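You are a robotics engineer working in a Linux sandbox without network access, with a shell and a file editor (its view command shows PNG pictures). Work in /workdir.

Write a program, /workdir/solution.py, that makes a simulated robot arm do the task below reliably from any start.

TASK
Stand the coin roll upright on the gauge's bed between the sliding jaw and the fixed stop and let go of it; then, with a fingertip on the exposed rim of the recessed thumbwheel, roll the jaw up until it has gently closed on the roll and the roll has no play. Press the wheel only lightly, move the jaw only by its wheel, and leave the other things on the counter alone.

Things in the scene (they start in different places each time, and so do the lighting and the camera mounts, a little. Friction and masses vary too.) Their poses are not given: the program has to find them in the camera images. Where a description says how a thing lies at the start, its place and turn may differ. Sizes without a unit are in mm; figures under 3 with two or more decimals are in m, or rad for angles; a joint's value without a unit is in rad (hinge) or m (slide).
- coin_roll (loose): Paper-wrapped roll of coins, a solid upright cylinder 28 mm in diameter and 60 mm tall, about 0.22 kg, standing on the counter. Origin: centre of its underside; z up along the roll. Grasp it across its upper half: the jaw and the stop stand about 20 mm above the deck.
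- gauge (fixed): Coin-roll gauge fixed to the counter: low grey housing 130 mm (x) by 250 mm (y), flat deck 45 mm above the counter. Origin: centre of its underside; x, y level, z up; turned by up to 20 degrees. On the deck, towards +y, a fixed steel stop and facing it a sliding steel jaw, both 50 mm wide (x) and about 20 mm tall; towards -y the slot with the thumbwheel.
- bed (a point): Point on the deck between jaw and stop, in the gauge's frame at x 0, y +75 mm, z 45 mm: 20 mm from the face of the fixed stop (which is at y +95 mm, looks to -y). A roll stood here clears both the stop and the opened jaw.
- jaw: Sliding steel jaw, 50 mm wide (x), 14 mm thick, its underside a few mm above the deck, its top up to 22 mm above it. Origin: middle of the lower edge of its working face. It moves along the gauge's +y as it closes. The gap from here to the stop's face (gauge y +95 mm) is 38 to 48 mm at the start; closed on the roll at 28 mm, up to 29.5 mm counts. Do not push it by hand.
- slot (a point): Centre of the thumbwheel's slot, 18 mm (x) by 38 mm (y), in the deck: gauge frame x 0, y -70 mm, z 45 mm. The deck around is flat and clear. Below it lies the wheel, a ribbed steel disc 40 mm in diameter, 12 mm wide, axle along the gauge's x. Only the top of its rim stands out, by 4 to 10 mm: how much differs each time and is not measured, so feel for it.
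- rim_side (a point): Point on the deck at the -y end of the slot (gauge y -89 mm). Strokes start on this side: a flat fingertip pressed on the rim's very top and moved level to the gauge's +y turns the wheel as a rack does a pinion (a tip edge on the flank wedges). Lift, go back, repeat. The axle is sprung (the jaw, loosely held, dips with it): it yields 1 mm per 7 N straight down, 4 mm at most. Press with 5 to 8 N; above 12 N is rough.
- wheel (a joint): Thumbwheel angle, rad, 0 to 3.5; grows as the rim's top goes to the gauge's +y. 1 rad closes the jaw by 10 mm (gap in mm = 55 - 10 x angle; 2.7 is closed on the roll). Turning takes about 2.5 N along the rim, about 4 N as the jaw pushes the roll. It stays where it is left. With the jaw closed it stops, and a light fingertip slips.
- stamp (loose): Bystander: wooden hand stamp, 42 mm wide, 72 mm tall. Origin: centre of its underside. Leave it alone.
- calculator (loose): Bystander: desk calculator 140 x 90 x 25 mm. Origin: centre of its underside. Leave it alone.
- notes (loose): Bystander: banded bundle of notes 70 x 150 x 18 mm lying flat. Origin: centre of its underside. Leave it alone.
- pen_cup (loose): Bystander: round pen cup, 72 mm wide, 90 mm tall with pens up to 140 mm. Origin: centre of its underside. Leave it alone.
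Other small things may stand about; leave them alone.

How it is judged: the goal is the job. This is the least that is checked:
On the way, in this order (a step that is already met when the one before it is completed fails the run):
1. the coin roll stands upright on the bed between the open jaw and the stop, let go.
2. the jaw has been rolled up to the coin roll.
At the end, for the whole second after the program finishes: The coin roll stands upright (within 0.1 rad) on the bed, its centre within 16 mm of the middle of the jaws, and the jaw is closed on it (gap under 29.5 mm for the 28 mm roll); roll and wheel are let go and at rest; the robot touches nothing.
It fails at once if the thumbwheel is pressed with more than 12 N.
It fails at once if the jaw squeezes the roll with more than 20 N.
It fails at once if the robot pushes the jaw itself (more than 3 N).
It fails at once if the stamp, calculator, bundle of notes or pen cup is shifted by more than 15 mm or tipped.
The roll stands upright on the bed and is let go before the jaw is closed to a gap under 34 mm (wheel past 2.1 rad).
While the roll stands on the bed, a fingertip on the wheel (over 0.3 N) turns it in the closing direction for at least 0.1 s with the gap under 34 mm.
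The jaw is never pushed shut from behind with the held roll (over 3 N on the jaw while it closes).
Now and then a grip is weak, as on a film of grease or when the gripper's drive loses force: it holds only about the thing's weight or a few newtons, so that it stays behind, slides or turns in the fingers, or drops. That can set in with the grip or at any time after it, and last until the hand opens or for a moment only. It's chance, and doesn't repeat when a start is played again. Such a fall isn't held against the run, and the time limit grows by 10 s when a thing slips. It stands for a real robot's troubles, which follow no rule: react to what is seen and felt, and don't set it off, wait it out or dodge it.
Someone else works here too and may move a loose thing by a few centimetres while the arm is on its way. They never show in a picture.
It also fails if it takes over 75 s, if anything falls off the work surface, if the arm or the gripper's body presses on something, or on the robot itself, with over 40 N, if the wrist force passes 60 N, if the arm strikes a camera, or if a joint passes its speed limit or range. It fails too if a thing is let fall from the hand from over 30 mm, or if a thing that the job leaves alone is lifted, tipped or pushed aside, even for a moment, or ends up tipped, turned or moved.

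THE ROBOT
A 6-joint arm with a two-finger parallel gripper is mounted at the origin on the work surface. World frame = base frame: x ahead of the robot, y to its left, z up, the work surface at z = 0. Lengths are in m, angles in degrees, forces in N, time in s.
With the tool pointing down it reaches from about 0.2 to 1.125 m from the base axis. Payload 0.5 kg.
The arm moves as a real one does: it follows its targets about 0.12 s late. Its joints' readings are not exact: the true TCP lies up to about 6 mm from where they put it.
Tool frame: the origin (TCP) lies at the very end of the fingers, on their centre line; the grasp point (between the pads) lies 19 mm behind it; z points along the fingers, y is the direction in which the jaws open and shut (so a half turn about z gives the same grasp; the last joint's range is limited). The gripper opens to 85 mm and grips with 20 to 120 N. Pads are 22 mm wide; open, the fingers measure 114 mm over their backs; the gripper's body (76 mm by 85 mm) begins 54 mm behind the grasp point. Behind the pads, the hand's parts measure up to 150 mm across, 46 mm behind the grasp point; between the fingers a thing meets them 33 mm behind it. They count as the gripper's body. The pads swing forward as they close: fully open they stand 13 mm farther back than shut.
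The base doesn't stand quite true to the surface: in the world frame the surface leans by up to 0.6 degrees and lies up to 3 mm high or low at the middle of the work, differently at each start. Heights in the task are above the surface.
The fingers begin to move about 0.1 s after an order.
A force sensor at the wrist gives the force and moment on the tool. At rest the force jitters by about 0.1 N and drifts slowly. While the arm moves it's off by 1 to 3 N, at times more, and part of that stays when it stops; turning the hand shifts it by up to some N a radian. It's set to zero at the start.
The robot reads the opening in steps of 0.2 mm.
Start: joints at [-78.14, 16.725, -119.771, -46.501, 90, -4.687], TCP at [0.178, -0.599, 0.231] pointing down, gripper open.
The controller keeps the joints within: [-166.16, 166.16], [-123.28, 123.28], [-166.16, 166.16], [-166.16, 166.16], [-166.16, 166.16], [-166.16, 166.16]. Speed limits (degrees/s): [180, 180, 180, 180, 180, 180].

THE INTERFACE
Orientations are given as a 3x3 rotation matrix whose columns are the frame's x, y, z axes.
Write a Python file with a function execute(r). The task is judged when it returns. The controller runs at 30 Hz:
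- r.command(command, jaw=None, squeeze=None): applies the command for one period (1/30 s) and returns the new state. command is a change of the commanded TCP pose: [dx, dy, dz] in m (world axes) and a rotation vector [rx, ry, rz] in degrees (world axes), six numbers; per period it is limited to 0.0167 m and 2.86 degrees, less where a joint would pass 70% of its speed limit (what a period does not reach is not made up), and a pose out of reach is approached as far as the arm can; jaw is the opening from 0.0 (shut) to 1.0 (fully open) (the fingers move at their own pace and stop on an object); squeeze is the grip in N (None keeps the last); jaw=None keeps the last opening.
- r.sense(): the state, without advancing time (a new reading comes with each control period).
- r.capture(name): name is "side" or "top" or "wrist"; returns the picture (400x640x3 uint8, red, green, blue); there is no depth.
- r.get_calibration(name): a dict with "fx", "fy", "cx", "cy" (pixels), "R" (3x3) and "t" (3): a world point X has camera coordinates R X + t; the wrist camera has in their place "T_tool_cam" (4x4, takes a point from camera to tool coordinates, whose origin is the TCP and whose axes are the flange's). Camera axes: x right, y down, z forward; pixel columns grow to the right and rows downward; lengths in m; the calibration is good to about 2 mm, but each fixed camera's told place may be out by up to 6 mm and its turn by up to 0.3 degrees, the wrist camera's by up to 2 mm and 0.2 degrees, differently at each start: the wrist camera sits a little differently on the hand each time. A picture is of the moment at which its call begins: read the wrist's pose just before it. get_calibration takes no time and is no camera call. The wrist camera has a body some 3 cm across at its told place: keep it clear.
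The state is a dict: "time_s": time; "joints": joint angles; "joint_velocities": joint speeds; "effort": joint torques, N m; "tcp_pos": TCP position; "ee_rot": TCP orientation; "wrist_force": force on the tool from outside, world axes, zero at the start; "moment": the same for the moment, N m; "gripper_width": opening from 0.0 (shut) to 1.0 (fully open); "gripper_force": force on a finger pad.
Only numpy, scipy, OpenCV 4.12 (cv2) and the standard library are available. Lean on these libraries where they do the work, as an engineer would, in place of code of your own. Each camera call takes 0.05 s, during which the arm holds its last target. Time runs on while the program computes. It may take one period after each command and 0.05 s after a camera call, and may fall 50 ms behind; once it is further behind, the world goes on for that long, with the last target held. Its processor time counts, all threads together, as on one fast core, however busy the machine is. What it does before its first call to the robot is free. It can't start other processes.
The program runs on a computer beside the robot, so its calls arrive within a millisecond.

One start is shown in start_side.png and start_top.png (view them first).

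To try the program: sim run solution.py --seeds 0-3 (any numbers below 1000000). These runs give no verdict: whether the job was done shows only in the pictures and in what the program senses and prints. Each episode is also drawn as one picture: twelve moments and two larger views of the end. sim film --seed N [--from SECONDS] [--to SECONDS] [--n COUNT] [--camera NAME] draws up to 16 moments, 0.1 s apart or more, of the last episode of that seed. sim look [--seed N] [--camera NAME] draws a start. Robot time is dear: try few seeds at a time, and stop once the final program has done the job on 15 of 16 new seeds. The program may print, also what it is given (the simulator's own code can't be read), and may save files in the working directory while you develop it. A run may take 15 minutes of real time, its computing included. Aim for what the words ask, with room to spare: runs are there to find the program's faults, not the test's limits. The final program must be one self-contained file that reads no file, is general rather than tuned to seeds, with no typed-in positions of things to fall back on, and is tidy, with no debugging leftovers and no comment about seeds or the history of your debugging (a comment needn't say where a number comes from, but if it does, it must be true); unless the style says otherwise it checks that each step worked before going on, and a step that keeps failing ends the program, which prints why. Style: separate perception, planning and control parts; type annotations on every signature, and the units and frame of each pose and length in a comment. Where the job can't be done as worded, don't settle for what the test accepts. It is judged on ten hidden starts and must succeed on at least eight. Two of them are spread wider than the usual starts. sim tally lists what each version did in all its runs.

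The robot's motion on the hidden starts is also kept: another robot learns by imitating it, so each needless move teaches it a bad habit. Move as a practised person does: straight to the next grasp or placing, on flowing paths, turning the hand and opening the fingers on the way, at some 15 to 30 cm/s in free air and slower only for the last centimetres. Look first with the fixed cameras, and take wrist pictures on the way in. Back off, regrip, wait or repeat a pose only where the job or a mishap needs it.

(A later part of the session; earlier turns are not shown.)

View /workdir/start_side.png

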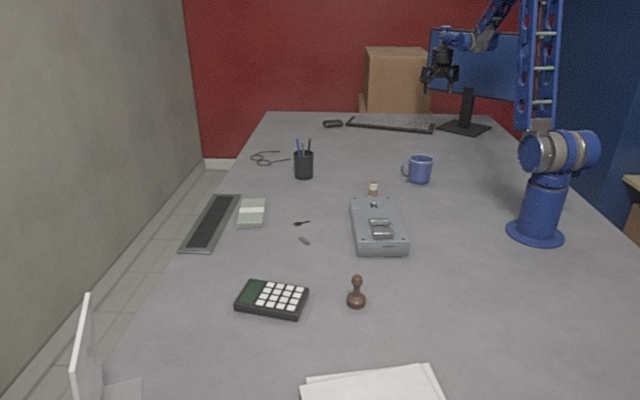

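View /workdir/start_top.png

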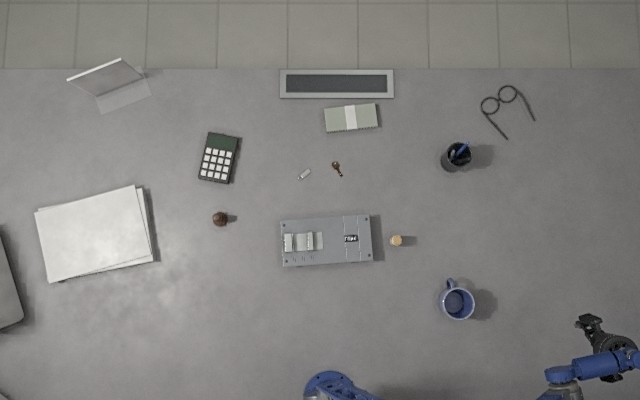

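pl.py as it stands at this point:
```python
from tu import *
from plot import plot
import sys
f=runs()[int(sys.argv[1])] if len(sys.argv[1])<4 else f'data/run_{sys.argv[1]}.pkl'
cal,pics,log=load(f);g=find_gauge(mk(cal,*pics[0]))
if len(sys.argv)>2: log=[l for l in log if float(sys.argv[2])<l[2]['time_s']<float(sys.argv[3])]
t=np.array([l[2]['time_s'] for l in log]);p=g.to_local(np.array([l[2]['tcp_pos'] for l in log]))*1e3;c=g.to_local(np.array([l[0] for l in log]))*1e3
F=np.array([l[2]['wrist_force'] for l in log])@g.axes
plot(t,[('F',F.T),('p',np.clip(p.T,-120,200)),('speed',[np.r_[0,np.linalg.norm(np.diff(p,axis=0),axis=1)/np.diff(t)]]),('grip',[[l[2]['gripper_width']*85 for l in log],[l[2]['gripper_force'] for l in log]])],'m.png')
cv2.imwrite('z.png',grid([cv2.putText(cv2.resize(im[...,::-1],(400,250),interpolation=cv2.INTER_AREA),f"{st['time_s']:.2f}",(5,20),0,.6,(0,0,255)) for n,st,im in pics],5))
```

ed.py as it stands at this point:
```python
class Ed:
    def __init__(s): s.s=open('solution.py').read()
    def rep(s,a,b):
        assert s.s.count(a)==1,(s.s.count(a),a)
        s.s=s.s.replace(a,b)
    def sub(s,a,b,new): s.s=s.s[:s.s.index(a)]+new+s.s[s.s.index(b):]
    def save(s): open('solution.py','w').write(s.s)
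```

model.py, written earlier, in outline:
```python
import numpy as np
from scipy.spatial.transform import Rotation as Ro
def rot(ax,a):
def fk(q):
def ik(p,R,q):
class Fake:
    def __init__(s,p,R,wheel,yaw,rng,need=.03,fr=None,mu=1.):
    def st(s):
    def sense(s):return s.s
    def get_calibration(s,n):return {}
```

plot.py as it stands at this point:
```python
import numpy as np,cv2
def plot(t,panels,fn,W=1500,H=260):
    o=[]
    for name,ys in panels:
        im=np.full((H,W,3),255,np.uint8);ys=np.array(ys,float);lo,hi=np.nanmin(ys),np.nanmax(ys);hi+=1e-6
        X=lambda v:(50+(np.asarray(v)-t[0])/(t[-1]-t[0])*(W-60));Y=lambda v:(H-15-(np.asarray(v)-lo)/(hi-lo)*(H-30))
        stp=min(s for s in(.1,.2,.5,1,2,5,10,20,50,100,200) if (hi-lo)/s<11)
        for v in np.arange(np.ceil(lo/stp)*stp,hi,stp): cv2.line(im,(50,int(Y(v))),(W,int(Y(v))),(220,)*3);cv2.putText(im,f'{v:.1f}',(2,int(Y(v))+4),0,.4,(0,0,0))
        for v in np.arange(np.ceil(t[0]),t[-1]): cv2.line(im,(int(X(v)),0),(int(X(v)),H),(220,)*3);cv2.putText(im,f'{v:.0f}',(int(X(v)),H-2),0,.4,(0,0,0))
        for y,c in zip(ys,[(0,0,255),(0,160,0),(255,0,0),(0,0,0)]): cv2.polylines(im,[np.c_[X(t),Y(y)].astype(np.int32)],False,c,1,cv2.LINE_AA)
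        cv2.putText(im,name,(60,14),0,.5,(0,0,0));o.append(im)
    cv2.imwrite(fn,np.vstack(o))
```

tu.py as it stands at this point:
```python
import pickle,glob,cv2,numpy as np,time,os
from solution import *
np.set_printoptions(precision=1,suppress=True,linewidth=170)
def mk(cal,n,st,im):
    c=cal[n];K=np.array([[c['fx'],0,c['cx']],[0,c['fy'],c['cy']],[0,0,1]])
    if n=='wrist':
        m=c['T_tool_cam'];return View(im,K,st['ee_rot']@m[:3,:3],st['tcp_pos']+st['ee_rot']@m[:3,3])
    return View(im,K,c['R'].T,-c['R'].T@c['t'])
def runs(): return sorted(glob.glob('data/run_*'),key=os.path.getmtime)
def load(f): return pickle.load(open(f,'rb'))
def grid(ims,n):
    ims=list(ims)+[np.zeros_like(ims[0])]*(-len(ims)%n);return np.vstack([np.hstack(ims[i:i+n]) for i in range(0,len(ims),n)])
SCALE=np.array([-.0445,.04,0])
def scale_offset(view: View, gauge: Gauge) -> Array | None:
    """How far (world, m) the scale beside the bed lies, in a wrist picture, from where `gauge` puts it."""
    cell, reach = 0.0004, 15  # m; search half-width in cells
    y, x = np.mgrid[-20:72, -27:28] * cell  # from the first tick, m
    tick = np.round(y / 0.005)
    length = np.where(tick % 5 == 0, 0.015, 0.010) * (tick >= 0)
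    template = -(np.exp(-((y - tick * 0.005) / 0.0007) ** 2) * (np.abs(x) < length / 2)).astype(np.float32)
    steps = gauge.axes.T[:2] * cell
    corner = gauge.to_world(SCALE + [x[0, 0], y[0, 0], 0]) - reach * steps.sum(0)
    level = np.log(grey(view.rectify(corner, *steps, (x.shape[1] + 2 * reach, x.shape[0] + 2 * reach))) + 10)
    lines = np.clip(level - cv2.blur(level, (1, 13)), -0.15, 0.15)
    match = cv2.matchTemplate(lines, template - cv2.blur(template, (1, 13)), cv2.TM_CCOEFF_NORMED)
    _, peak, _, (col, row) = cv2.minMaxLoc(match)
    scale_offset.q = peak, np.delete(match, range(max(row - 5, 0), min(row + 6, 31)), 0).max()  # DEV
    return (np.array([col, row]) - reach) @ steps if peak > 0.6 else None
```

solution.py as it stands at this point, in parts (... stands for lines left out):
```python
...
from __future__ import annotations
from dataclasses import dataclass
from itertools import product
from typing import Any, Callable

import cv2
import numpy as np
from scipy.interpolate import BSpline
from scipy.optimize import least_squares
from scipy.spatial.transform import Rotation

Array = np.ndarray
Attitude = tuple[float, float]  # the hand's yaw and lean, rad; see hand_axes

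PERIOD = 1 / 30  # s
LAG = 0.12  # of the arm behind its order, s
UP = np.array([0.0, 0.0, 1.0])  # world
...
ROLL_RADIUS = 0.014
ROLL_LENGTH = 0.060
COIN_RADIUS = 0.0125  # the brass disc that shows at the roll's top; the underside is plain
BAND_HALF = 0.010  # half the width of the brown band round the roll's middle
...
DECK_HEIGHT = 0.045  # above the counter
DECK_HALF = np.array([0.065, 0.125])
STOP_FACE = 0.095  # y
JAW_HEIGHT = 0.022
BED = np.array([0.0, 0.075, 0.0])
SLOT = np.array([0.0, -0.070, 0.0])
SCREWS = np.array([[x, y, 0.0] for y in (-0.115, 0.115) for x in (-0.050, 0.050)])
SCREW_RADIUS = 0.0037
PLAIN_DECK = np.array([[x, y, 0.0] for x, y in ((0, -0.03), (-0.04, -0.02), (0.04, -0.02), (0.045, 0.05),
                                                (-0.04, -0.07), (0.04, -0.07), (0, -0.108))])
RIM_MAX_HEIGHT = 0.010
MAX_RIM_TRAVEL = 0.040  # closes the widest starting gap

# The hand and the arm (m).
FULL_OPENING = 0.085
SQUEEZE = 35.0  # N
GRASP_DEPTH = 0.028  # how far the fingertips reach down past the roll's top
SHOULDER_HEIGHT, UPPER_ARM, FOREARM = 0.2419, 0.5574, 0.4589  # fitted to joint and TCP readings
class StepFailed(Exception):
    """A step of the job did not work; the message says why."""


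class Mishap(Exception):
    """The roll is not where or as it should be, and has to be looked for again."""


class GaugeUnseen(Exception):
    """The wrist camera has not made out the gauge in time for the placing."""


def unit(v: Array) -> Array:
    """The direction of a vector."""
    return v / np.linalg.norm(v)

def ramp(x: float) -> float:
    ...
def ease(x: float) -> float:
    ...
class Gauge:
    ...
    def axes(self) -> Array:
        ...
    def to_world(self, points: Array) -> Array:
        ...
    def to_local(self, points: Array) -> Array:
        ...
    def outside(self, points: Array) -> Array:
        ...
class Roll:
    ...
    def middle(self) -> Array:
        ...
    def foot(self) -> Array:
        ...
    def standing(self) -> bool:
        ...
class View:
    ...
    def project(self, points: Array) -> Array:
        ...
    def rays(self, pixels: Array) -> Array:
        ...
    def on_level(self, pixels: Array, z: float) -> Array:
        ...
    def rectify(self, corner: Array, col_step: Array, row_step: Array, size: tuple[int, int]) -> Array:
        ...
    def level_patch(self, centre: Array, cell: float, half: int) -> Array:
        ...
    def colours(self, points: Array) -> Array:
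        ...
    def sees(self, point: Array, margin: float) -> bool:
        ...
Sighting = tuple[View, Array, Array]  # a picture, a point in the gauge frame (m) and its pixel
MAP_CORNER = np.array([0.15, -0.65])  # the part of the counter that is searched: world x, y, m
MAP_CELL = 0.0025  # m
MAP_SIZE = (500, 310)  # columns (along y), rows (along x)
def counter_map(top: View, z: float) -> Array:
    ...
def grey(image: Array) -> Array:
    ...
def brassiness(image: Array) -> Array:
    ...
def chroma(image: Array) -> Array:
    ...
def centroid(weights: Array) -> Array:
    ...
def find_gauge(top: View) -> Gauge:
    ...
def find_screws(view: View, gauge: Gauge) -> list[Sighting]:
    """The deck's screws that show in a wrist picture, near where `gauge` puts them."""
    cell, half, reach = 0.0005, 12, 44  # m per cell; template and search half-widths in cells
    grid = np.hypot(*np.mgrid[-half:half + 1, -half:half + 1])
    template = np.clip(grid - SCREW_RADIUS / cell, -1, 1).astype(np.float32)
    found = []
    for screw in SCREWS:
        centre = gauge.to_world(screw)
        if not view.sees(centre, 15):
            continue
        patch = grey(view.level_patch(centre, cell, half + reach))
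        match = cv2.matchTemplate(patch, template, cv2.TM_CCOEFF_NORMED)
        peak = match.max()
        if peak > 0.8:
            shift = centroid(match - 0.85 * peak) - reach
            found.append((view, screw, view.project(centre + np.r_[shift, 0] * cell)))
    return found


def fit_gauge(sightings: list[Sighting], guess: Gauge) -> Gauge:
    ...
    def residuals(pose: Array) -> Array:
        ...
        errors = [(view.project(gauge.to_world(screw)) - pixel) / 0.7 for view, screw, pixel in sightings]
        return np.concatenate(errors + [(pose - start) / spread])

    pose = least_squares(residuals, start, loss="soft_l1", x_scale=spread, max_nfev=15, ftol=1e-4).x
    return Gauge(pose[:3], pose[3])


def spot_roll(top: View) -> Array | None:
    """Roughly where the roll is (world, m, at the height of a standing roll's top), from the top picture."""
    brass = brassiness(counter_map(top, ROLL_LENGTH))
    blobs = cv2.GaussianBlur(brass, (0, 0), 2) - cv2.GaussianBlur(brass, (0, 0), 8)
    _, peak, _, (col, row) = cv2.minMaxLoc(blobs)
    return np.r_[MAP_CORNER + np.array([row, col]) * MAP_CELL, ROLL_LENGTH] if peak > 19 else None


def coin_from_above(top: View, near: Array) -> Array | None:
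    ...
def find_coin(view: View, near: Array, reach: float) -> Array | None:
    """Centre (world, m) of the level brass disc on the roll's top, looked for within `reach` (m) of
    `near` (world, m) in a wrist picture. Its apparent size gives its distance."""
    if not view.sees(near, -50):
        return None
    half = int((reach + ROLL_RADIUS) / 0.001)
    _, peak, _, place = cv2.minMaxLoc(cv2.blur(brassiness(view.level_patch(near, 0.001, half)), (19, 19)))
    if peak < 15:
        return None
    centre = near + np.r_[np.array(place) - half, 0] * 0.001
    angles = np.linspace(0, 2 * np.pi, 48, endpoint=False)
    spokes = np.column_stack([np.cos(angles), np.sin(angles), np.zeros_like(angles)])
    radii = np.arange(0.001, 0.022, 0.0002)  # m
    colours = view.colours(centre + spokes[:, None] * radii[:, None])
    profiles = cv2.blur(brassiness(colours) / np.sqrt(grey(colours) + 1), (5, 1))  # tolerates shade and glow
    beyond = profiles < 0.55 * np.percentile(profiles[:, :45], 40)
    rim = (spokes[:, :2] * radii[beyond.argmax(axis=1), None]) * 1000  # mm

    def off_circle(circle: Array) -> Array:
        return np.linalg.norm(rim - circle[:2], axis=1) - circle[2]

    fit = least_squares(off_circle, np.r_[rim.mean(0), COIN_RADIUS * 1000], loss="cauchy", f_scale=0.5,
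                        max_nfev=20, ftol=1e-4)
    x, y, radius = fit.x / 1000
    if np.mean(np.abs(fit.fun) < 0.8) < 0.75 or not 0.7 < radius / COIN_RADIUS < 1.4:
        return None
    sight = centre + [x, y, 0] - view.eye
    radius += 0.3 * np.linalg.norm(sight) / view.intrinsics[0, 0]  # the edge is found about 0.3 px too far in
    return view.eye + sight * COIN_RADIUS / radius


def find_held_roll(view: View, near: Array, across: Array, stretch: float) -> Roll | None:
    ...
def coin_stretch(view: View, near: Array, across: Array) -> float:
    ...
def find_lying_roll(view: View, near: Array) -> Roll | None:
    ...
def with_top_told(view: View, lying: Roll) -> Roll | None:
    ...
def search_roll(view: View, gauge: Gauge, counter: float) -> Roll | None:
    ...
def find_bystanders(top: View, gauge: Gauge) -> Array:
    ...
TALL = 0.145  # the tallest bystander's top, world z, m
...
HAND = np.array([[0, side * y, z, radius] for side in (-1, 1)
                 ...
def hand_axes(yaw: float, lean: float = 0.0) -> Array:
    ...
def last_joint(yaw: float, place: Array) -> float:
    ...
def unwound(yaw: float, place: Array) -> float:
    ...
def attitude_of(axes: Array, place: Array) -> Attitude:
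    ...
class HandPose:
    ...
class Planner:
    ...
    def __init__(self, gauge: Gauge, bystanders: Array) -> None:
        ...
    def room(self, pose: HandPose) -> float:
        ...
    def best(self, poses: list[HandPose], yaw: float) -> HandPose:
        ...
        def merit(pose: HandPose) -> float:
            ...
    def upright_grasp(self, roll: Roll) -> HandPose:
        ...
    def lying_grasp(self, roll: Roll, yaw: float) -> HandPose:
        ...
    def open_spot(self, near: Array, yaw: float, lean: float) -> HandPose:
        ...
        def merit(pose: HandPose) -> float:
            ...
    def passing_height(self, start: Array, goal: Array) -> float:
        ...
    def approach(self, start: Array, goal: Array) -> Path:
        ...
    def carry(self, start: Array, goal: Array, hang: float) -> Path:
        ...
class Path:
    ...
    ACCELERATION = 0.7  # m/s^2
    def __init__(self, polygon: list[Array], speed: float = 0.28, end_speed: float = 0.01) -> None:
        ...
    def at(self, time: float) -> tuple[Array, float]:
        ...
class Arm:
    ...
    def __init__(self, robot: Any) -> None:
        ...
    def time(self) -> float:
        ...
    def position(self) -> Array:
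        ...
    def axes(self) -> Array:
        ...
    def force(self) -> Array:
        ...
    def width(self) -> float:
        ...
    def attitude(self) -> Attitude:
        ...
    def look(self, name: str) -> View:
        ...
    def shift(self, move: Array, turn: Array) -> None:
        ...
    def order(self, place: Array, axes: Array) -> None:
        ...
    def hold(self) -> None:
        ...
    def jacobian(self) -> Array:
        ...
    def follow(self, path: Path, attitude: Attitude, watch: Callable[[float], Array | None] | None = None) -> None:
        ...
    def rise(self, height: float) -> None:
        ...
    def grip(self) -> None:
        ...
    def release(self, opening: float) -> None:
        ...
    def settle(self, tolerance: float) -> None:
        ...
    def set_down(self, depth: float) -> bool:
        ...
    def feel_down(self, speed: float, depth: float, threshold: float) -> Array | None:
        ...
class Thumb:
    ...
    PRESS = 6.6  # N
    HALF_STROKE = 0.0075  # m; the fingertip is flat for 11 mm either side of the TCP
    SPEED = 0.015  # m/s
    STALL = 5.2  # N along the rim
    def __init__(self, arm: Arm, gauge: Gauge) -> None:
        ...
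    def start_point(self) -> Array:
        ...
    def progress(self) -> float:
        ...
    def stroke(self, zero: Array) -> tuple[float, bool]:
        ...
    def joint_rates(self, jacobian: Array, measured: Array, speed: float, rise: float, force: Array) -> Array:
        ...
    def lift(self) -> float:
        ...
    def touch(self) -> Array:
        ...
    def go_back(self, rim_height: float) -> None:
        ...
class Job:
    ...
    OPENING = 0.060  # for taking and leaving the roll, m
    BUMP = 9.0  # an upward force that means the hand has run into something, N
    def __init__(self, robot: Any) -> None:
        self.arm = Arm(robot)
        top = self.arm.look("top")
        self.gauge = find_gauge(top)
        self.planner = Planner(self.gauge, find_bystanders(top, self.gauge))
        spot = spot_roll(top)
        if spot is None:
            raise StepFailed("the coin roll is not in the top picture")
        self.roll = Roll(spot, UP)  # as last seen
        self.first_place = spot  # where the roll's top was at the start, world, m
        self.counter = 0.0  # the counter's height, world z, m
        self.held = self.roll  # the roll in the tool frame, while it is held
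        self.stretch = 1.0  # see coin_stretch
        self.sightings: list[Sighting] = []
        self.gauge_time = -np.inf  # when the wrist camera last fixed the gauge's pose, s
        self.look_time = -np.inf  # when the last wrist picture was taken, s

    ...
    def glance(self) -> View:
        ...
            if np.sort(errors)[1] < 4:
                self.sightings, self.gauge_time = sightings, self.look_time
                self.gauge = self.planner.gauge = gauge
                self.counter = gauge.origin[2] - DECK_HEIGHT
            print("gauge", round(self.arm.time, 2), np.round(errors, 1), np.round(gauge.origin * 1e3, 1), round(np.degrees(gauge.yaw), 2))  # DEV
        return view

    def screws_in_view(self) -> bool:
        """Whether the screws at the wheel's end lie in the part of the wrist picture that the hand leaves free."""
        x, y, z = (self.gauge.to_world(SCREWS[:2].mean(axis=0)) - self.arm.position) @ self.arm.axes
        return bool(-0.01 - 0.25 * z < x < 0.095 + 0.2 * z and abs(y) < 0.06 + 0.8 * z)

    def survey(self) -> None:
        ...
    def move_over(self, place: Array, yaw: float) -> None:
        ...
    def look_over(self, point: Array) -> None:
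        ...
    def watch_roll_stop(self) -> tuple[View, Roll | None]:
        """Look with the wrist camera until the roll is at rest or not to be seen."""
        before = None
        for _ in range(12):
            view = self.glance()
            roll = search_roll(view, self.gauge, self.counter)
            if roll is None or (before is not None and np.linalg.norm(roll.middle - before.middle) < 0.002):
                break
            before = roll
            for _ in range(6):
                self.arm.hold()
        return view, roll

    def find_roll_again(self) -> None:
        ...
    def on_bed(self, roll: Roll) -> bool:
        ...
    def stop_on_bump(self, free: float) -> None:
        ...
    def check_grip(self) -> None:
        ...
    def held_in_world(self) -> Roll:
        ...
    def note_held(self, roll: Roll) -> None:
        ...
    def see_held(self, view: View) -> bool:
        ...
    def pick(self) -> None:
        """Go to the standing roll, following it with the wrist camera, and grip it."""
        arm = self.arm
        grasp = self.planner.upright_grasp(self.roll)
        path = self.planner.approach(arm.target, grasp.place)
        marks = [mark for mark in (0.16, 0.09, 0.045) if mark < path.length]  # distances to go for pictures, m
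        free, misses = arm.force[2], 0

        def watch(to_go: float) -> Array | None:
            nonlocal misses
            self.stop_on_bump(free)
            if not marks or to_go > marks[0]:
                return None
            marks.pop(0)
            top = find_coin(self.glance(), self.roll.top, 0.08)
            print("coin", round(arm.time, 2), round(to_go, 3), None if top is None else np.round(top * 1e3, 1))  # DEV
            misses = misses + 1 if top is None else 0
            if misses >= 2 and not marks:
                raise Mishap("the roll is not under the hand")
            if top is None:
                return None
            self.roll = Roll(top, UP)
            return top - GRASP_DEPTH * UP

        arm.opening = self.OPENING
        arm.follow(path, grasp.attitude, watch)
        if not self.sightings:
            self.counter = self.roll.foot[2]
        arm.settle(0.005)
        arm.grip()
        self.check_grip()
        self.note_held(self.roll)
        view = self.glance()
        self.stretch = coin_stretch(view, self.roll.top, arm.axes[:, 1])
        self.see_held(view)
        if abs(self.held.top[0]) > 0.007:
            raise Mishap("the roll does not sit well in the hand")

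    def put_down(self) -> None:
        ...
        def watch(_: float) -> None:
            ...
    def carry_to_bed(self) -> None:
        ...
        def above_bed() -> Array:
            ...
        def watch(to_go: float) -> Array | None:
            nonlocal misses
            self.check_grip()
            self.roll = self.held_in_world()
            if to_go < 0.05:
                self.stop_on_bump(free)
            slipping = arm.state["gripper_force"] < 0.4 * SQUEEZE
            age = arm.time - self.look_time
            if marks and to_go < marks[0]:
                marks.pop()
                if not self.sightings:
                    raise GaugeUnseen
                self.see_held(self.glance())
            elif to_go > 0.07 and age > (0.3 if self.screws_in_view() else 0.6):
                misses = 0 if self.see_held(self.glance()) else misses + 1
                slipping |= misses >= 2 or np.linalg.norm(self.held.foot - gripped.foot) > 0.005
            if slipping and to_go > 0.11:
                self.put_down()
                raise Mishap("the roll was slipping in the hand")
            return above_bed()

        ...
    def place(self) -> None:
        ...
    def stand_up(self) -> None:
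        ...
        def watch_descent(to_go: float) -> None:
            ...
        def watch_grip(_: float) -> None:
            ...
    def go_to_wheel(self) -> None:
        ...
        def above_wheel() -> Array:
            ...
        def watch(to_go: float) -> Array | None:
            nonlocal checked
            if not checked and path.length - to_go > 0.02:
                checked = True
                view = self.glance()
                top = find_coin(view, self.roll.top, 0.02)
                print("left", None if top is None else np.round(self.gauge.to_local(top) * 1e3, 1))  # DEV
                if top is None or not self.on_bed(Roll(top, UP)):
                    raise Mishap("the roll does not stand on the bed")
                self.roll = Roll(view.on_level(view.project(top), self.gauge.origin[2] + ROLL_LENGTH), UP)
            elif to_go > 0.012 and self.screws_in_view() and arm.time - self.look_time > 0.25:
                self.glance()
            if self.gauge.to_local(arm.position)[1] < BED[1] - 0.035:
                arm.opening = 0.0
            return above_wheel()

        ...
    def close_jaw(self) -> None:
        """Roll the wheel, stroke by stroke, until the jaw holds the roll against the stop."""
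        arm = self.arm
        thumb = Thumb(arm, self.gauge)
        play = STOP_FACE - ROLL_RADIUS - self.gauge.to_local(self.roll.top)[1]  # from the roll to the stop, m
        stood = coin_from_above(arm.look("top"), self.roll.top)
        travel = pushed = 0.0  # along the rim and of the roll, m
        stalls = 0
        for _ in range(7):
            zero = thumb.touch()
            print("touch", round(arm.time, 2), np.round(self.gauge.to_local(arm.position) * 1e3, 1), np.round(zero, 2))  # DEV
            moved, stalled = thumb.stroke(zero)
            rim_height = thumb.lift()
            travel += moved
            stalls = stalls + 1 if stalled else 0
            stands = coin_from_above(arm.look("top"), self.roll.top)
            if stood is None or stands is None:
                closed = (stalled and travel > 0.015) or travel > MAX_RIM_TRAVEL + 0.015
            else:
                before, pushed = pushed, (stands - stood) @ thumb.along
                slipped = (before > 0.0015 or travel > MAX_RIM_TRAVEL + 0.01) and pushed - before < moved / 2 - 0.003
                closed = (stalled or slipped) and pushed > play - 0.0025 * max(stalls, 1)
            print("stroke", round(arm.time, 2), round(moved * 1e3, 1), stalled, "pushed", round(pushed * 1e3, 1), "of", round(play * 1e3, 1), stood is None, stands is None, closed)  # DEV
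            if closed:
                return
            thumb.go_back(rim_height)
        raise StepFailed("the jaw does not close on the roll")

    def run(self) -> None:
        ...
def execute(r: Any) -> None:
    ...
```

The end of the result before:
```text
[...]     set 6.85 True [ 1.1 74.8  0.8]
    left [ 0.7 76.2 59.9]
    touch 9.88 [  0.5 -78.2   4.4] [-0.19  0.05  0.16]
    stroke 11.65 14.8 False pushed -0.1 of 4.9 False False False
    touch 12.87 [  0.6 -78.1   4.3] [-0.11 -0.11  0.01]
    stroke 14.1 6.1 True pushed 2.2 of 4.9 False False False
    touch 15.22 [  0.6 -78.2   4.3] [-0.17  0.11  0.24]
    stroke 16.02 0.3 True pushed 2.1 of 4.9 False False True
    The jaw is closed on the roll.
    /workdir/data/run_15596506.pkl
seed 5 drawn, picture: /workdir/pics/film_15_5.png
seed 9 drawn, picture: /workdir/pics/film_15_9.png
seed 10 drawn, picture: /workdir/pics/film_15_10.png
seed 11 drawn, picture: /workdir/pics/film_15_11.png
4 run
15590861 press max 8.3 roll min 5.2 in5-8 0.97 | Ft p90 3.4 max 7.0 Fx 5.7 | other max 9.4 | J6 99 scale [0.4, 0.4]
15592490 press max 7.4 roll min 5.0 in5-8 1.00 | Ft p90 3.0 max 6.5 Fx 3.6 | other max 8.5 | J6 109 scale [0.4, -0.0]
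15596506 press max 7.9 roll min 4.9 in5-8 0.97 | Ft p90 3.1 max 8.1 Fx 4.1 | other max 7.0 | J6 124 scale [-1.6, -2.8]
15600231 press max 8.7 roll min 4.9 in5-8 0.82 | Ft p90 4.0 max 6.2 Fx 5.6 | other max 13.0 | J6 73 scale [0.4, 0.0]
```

```bash
cd /workdir; python3 - <<'E'
from tu import *
o=[]
cal,pics,log=load(f'data/run_15600231.pkl')
P=[p for p in pics if p[1]['gripper_force']>10]
for n,st,im in P:
    o.append(cv2.resize(im[200:330,270:380,::-1],None,fx=2,fy=2,interpolation=cv2.INTER_CUBIC))
for n,st,im in P:
    f=im[200:330,270:380].astype(np.float32);c=brassiness(f)/np.sqrt(grey(f)+1);o.append(cv2.resize(cv2.cvtColor(np.clip(c*30+30,0,255).astype(np.uint8),cv2.COLOR_GRAY2BGR),None,fx=2,fy=2))
cv2.imwrite('z2.png',grid(o,len(P)))
E
python3 pl.py 15600231 11 21.5
```

View /workdir/z2.png

View /workdir/m.png

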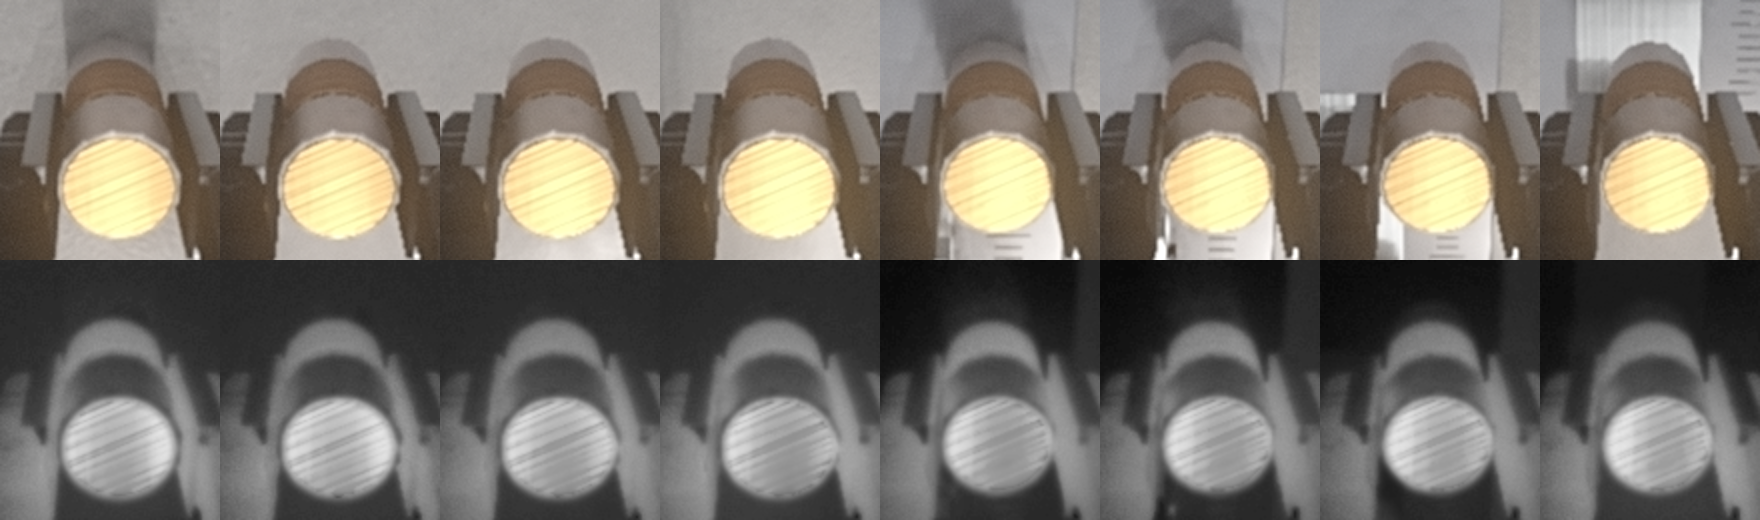

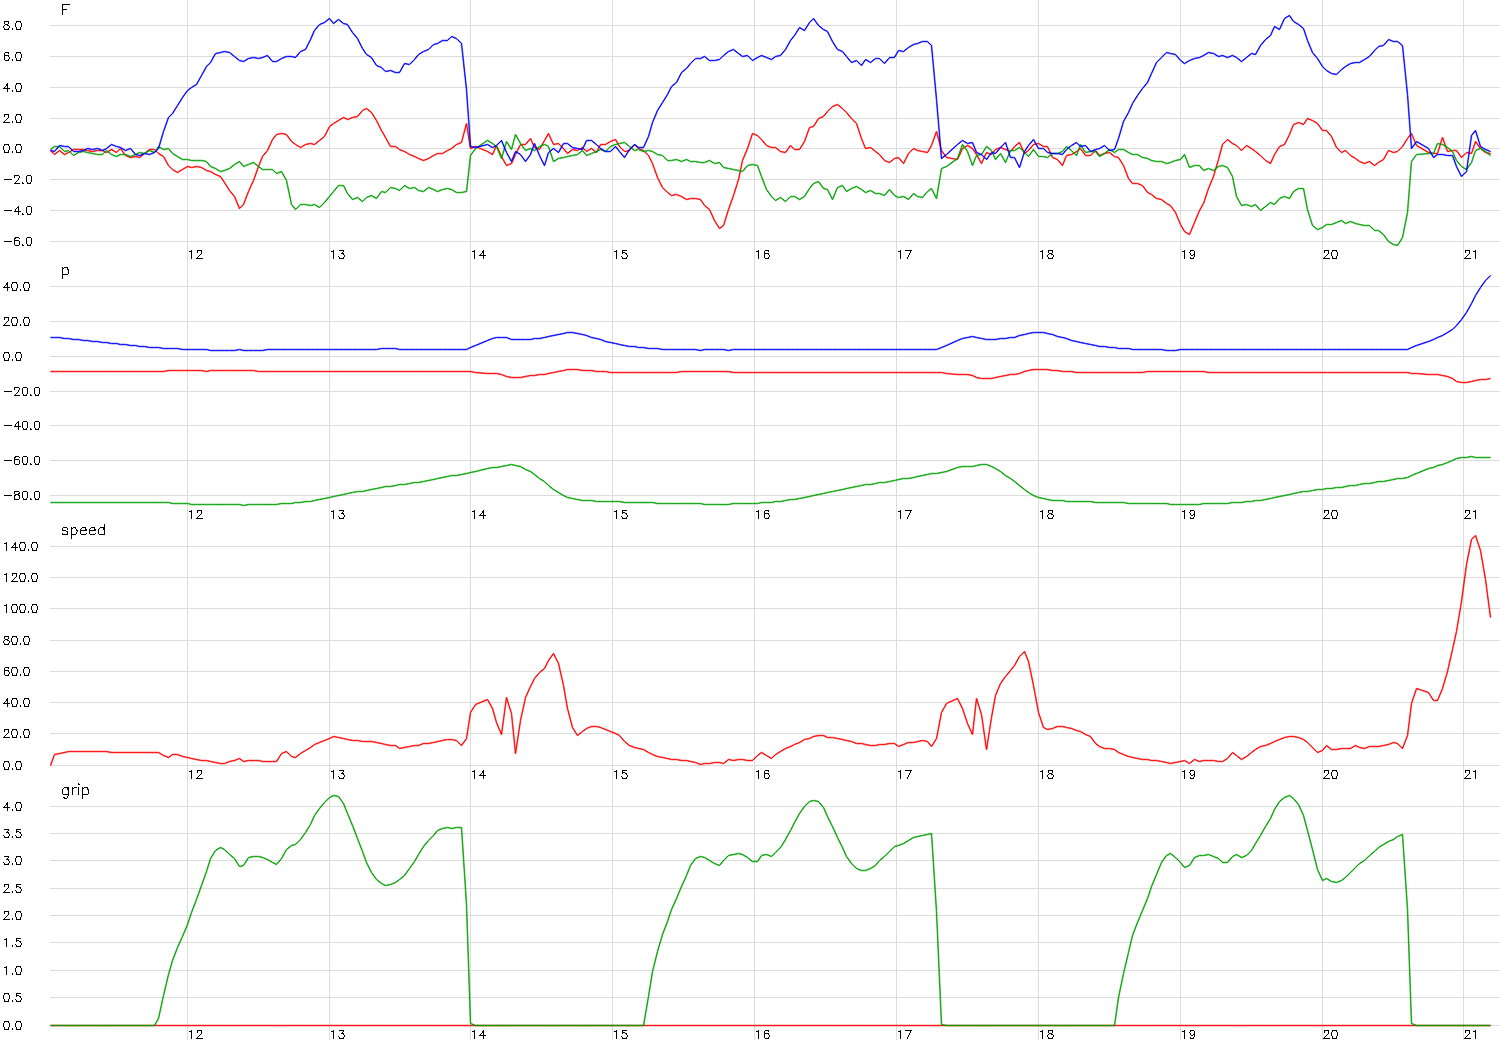

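```bash
cd /workdir; python3 - <<'E'
from ed import Ed
e=Ed()
t=open('tu.py').read();fn=t[t.index("def scale_offset"):];open('tu.py','w').write(t[:t.index("SCALE=np")])
fn=fn.replace("peak > 0.6","peak > 0.8")
fn="\n".join(l for l in fn.split("\n") if "# DEV" not in l)
e.rep("def spot_roll(",fn+"def spot_roll(")
e.rep("SCREW_RADIUS = 0.0037\n","SCREW_RADIUS = 0.0037\nSCALE = np.array([-0.0445, 0.040, 0.0])  # middle of the scale's first tick; the ticks run on beside the bed\n")
e.rep('''    profiles = cv2.blur(brassiness(colours) / np.sqrt(grey(colours) + 1), (5, 1))  # tolerates shade and glow
    beyond = profiles < 0.55 * np.percentile(profiles[:, :45], 40)
    rim = (spokes[:, :2] * radii[beyond.argmax(axis=1), None]) * 1000  # mm
''','''    profiles = brassiness(colours) / np.sqrt(grey(colours) + 1)  # tolerates both shade and glow
    edges = gaussian_filter1d(profiles, 4, axis=1, order=1).argmin(axis=1)
    rim = spokes[:, :2] * radii[edges, None] * 1000  # mm
''')
e.rep("np.arange(0.001, 0.022, 0.0002)","np.arange(0.005, 0.021, 0.0002)")
e.rep("from scipy.optimize","from scipy.ndimage import gaussian_filter1d\nfrom scipy.optimize")
e.rep('''    def screws_in_view(''','''    def glance_at_bed(self) -> View:
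        """Take a wrist picture over the bed, and correct the gauge's place there by the scale."""
        view = self.glance()
        offset = scale_offset(view, self.gauge)
        print("scale", None if offset is None else np.round(offset @ self.gauge.axes * 1e3, 1))  # DEV
        if offset is not None:
            self.gauge = Gauge(self.gauge.origin + offset, self.gauge.yaw)
        return view

    def screws_in_view(''')
e.rep('''GaugeUnseen
                self.see_held(self.glance())''','''GaugeUnseen
                self.see_held(self.glance_at_bed())''')
e.rep('''                view = self.glance()
                top = find_coin(view, self.roll.top, 0.02)''','''                view = self.glance_at_bed()
                top = find_coin(view, self.roll.top, 0.02)''')
e.rep('''ROLL_LENGTH), UP)
            elif''','''ROLL_LENGTH), UP)
                self.play = STOP_FACE - ROLL_RADIUS - self.gauge.to_local(self.roll.top)[1]
            elif''')
e.rep('''        play = STOP_FACE - ROLL_RADIUS - self.gauge.to_local(self.roll.top)[1]  # from the roll to the stop, m
''','')
e.rep("        self.stretch = 1.0","        self.play = 0.0  # between the roll, as it was stood on the bed, and the stop, m\n        self.stretch = 1.0")
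e.rep("pushed > play -","pushed > self.play -");e.rep("round(play * 1e3","round(self.play * 1e3")
e.save()
E
python3 - <<'E'
from tu import *
for f in runs():
    cal,pics,log=load(f);top=mk(cal,*pics[0]);r=spot_roll(top);A=[];H=[];k=None
    for n,st,im in pics[1:14]:
        v=mk(cal,n,st,im)
        if n!='wrist':continue
        if st['gripper_force']>10:
            a=st['tcp_pos']+.026*UP,st['ee_rot'][:,1]
            k=k or coin_stretch(v,*a);h=find_held_roll(v,*a,k);H.append(h and tuple(((h.foot-st['tcp_pos'])@st['ee_rot']*1e3).round(1)[::2].tolist()))
        elif not H:
            c=find_coin(v,r,.08);A.append(None if c is None else round(float(c[2])*1e3,1))
    print(f[9:-4],A,round(k,3),H)
E
cat > wt2.py <<'E'
import numpy as np,sys
from model import *
from plot import plot
from multiprocessing import Pool
import solution as S
from solution import UP,PERIOD,ramp
class T(S.Thumb):
    def stroke(self, zero):
        arm = self.arm;P=self.P
        begin, rolling, stalled = self.progress(), 0, 0
        for _ in range(150):
            force = arm.force - zero
            J = arm.jacobian()
            m = np.radians(arm.state["joint_velocities"][:4])
            stalled = stalled + 1 if -force @ self.along > self.STALL else 0
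            if stalled >= 2 or self.progress() > self.HALF_STROKE - 0.001 or force[2] > 10:break
            rolling += rolling > 0 or force[2] > 5
            speed = self.SPEED * ramp(rolling / 3) * ramp((force[2] - 3) / 2) * ramp((9.5 - force[2]) / 1.5)
            rise = np.clip(P['G'] * (force[2] - P['KD'] * J[2] @ m - P['F']), -0.006, 0.012)
            v = self.along * speed + UP * rise
            plan = np.linalg.solve(J[:3, [0,2,1]], v)
            if plan[2] < 0:plan = np.linalg.solve(J[:3, [0,2,3]], v)
            r = np.zeros(4);r[0] = plan[0]
            r[2] = plan[1] + P['KX'] * (force @ self.across) / (J[:3, 2] @ self.across)
            miss = rise - J[2, 2] * (P['W'] * m[2] + (1-P['W']) * r[2])
            j = 1 if miss < 0 else 3
            r[j] = miss / J[2, j]
            if 1<=rolling<=3:
                r[0]+=np.radians(P['K1'])/3/PERIOD;r[2]+=np.radians(P['K3'])/3/PERIOD*np.clip(unit3(J)@self.along/.15,-1,1)
            arm.shift(*np.split(J @ r * PERIOD, 2))
        return self.progress() - begin, stalled >= 2
def unit3(J): return S.unit(J[:3,2]*[1,1,0])
D=dict(G=.0025,KD=200,F=6.6,KX=.002,W=.6,K1=0,K3=0)
def run(seed,show=False,real=False,**kw):
    rng=np.random.default_rng(seed);yaw=np.radians(rng.uniform(-25,25));w=np.array([rng.uniform(.4,.72),rng.uniform(-.2,.15),.05])
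    if seed%3==0:yaw=-abs(yaw) if w[1]>0 else yaw*.5-.2
    g=S.Gauge(np.zeros(3),yaw);h=rng.uniform(.004,.012);g.origin=w-UP*h-g.to_world(S.SLOT)+g.axes[:,1]*rng.uniform(-.003,.003);ey=g.axes[:,1]
    f=Fake(w+ey*.1+UP*.07,S.hand_axes(yaw),w,yaw,rng,need=.04,fr=rng.uniform(.8,1.5,6),mu=rng.uniform(.8,1.2))
    arm=S.Arm(f);th=(S.Thumb if real else T)(arm,g);th.P=dict(D,**kw);goal=th.start_point()+.014*UP
    arm.follow(S.Path([arm.target,goal+.045*UP,goal]),(yaw,0.))
    for k in range(5):
        z=th.touch();mv,st=th.stroke(z);rh=th.lift()
        if st:break
        th.go_back(rh)
    L=np.array(f.log).T;r=(np.gradient(L[7])>.1)&(np.roll(L[3],-2)>3)
    if show:plot(L[0],[('F',L[1:4]),('p',np.clip(L[4:7],-12,15)),('rim',L[7:8]),('lead',np.clip(L[8:12],-1,1))],'m.png')
    return np.degrees(np.arctan2(w[1],w[0])-yaw),L[3].max(),L[3][r].min(),L[3][r].std(),abs(L[1]).max(),f.t,f.rim*1e3
if __name__=="__main__":
    np.set_printoptions(precision=2,suppress=True,linewidth=150)
    from functools import partial
    with Pool(4) as p:
        for kw in eval(sys.argv[1]):
            r=np.array(p.map(partial(run,**kw),range(24)));print(kw,'mean',r.mean(0)[1:],'maxF %.2f minF %.2f'%(r[:,1].max(),r[:,2].min()),flush=True)
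    run(int(r[:,1].argmax()),show=True,**kw)
E
export OMP_NUM_THREADS=1; python3 wt2.py "[{},dict(K1=.3),dict(K3=.3),dict(K1=.3,K3=.3),dict(K1=.3,K3=.3,W=.3),dict(K1=.3,K3=.3,KX=.001),dict(K1=.4,K3=.4,KX=.001,W=.4),dict(K1=.3,K3=.3,KX=.001,G=.004),dict(K1=.3,K3=.3,KX=.001,G=.004,KD=500),dict(K1=.3,K3=.3,KX=.002,G=.005,KD=600,W=.4)]"
```

```text
15067461 [53.6, 54.8, 58.5, 60.7] 0.996 [(-0.3, 35.0), (-0.1, 34.7), (-0.2, 35.1), (-0.4, 35.3), (-0.4, 35.3), (-0.3, 35.4), (-0.6, 35.6)]
15070918 [None, 51.8, 55.7, 56.9] 0.988 [(-0.3, 34.6), (-0.3, 34.4), (-0.3, 34.4), (-0.3, 34.5), (-0.6, 34.4), (-0.2, 34.3), (-0.3, 34.4), (-0.3, 34.3), (-0.3, 34.7)]
15124440 [65.7, 55.1, 50.6, 51.8] 0.989 [(-0.3, 32.3)]
15125515 [None, None, 52.9, 55.8] 0.987 [(-1.4, 37.3)]
15406305 [52.2, 54.0, 56.1] 0.985 [(1.5, 29.0), (1.8, 28.8), (1.5, 28.8), (1.4, 28.9), (1.5, 28.6), (1.6, 29.1)]
15415495 [46.8, 52.6, 54.5] 0.978 [(2.0, 27.8), (1.9, 27.7), (1.7, 27.7), (1.7, 27.5), (1.7, 27.6), (1.8, 27.6)]
15416506 [48.5, 52.3, 54.5] 1.014 [(-0.8, 34.8), (-0.9, 35.9), (-0.9, 34.6), (-0.1, 34.0), (-0.6, 34.5)]
15439250 [50.0, 54.5, 58.2] 0.993 [(-0.5, 31.6), (-0.6, 32.8), (-1.0, 33.0), (-1.0, 32.6)]
15590861 [48.5, 52.4, 54.4] 1.013 [(-0.3, 33.1), (-0.4, 33.8), (-0.2, 33.0), (0.5, 31.9), (0.1, 32.4)]
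15592490 [54.8, 57.6, 59.0] 0.995 [(-0.7, 34.6), (-0.6, 34.5), (-0.4, 34.8), (-0.8, 34.9), (-0.4, 35.0), (-0.3, 35.3)]
15596506 [31.0, 45.7, 47.8] 0.97 [(2.2, 25.9), (2.2, 25.9), (2.0, 25.8), (2.1, 25.8), (2.1, 25.7), (2.3, 25.5), (1.8, 25.9)]
15600231 [50.0, 54.5, 57.8] 0.994 [(-0.0, 30.5), (0.2, 30.5), (0.2, 30.1), (0.3, 29.1), (-2.8, 34.9), (-3.1, 35.9), (-3.0, 36.1), (-2.9, 35.5)]
{} mean [ 7.46  5.56  0.42  4.12 10.38 40.02] maxF 8.09 minF 4.59
{'K1': 0.3} mean [ 7.5   5.43  0.45  4.46 10.11 40.01] maxF 8.12 minF 4.59
{'K3': 0.3} mean [ 7.41  5.62  0.37  3.33 10.01 40.02] maxF 8.36 minF 4.80
{'K1': 0.3, 'K3': 0.3} mean [ 7.42  5.56  0.4   3.44  9.63 40.01] maxF 8.21 minF 4.93
{'K1': 0.3, 'K3': 0.3, 'W': 0.3} mean [ 7.22  5.46  0.38  3.57  9.71 40.01] maxF 7.87 minF 4.68
{'K1': 0.3, 'K3': 0.3, 'KX': 0.001} mean [ 7.45  5.61  0.41  3.88  9.72 40.02] maxF 8.06 minF 4.77
{'K1': 0.4, 'K3': 0.4, 'KX': 0.001, 'W': 0.4} mean [ 7.35  5.57  0.39  3.65  9.59 40.02] maxF 7.88 minF 4.98
{'K1': 0.3, 'K3': 0.3, 'KX': 0.001, 'G': 0.004} mean [ 7.58  5.37  0.52  4.45  9.76 40.01] maxF 8.08 minF 4.51
{'K1': 0.3, 'K3': 0.3, 'KX': 0.001, 'G': 0.004, 'KD': 500} mean [ 7.51  4.88  0.56  5.11 10.05 40.02] maxF 8.72 minF 3.33
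{'K1': 0.3, 'K3': 0.3, 'KX': 0.002, 'G': 0.005, 'KD': 600, 'W': 0.4} mean [ 7.37  4.56  0.61  4.76 10.32 40.02] maxF 8.24 minF 3.82
```

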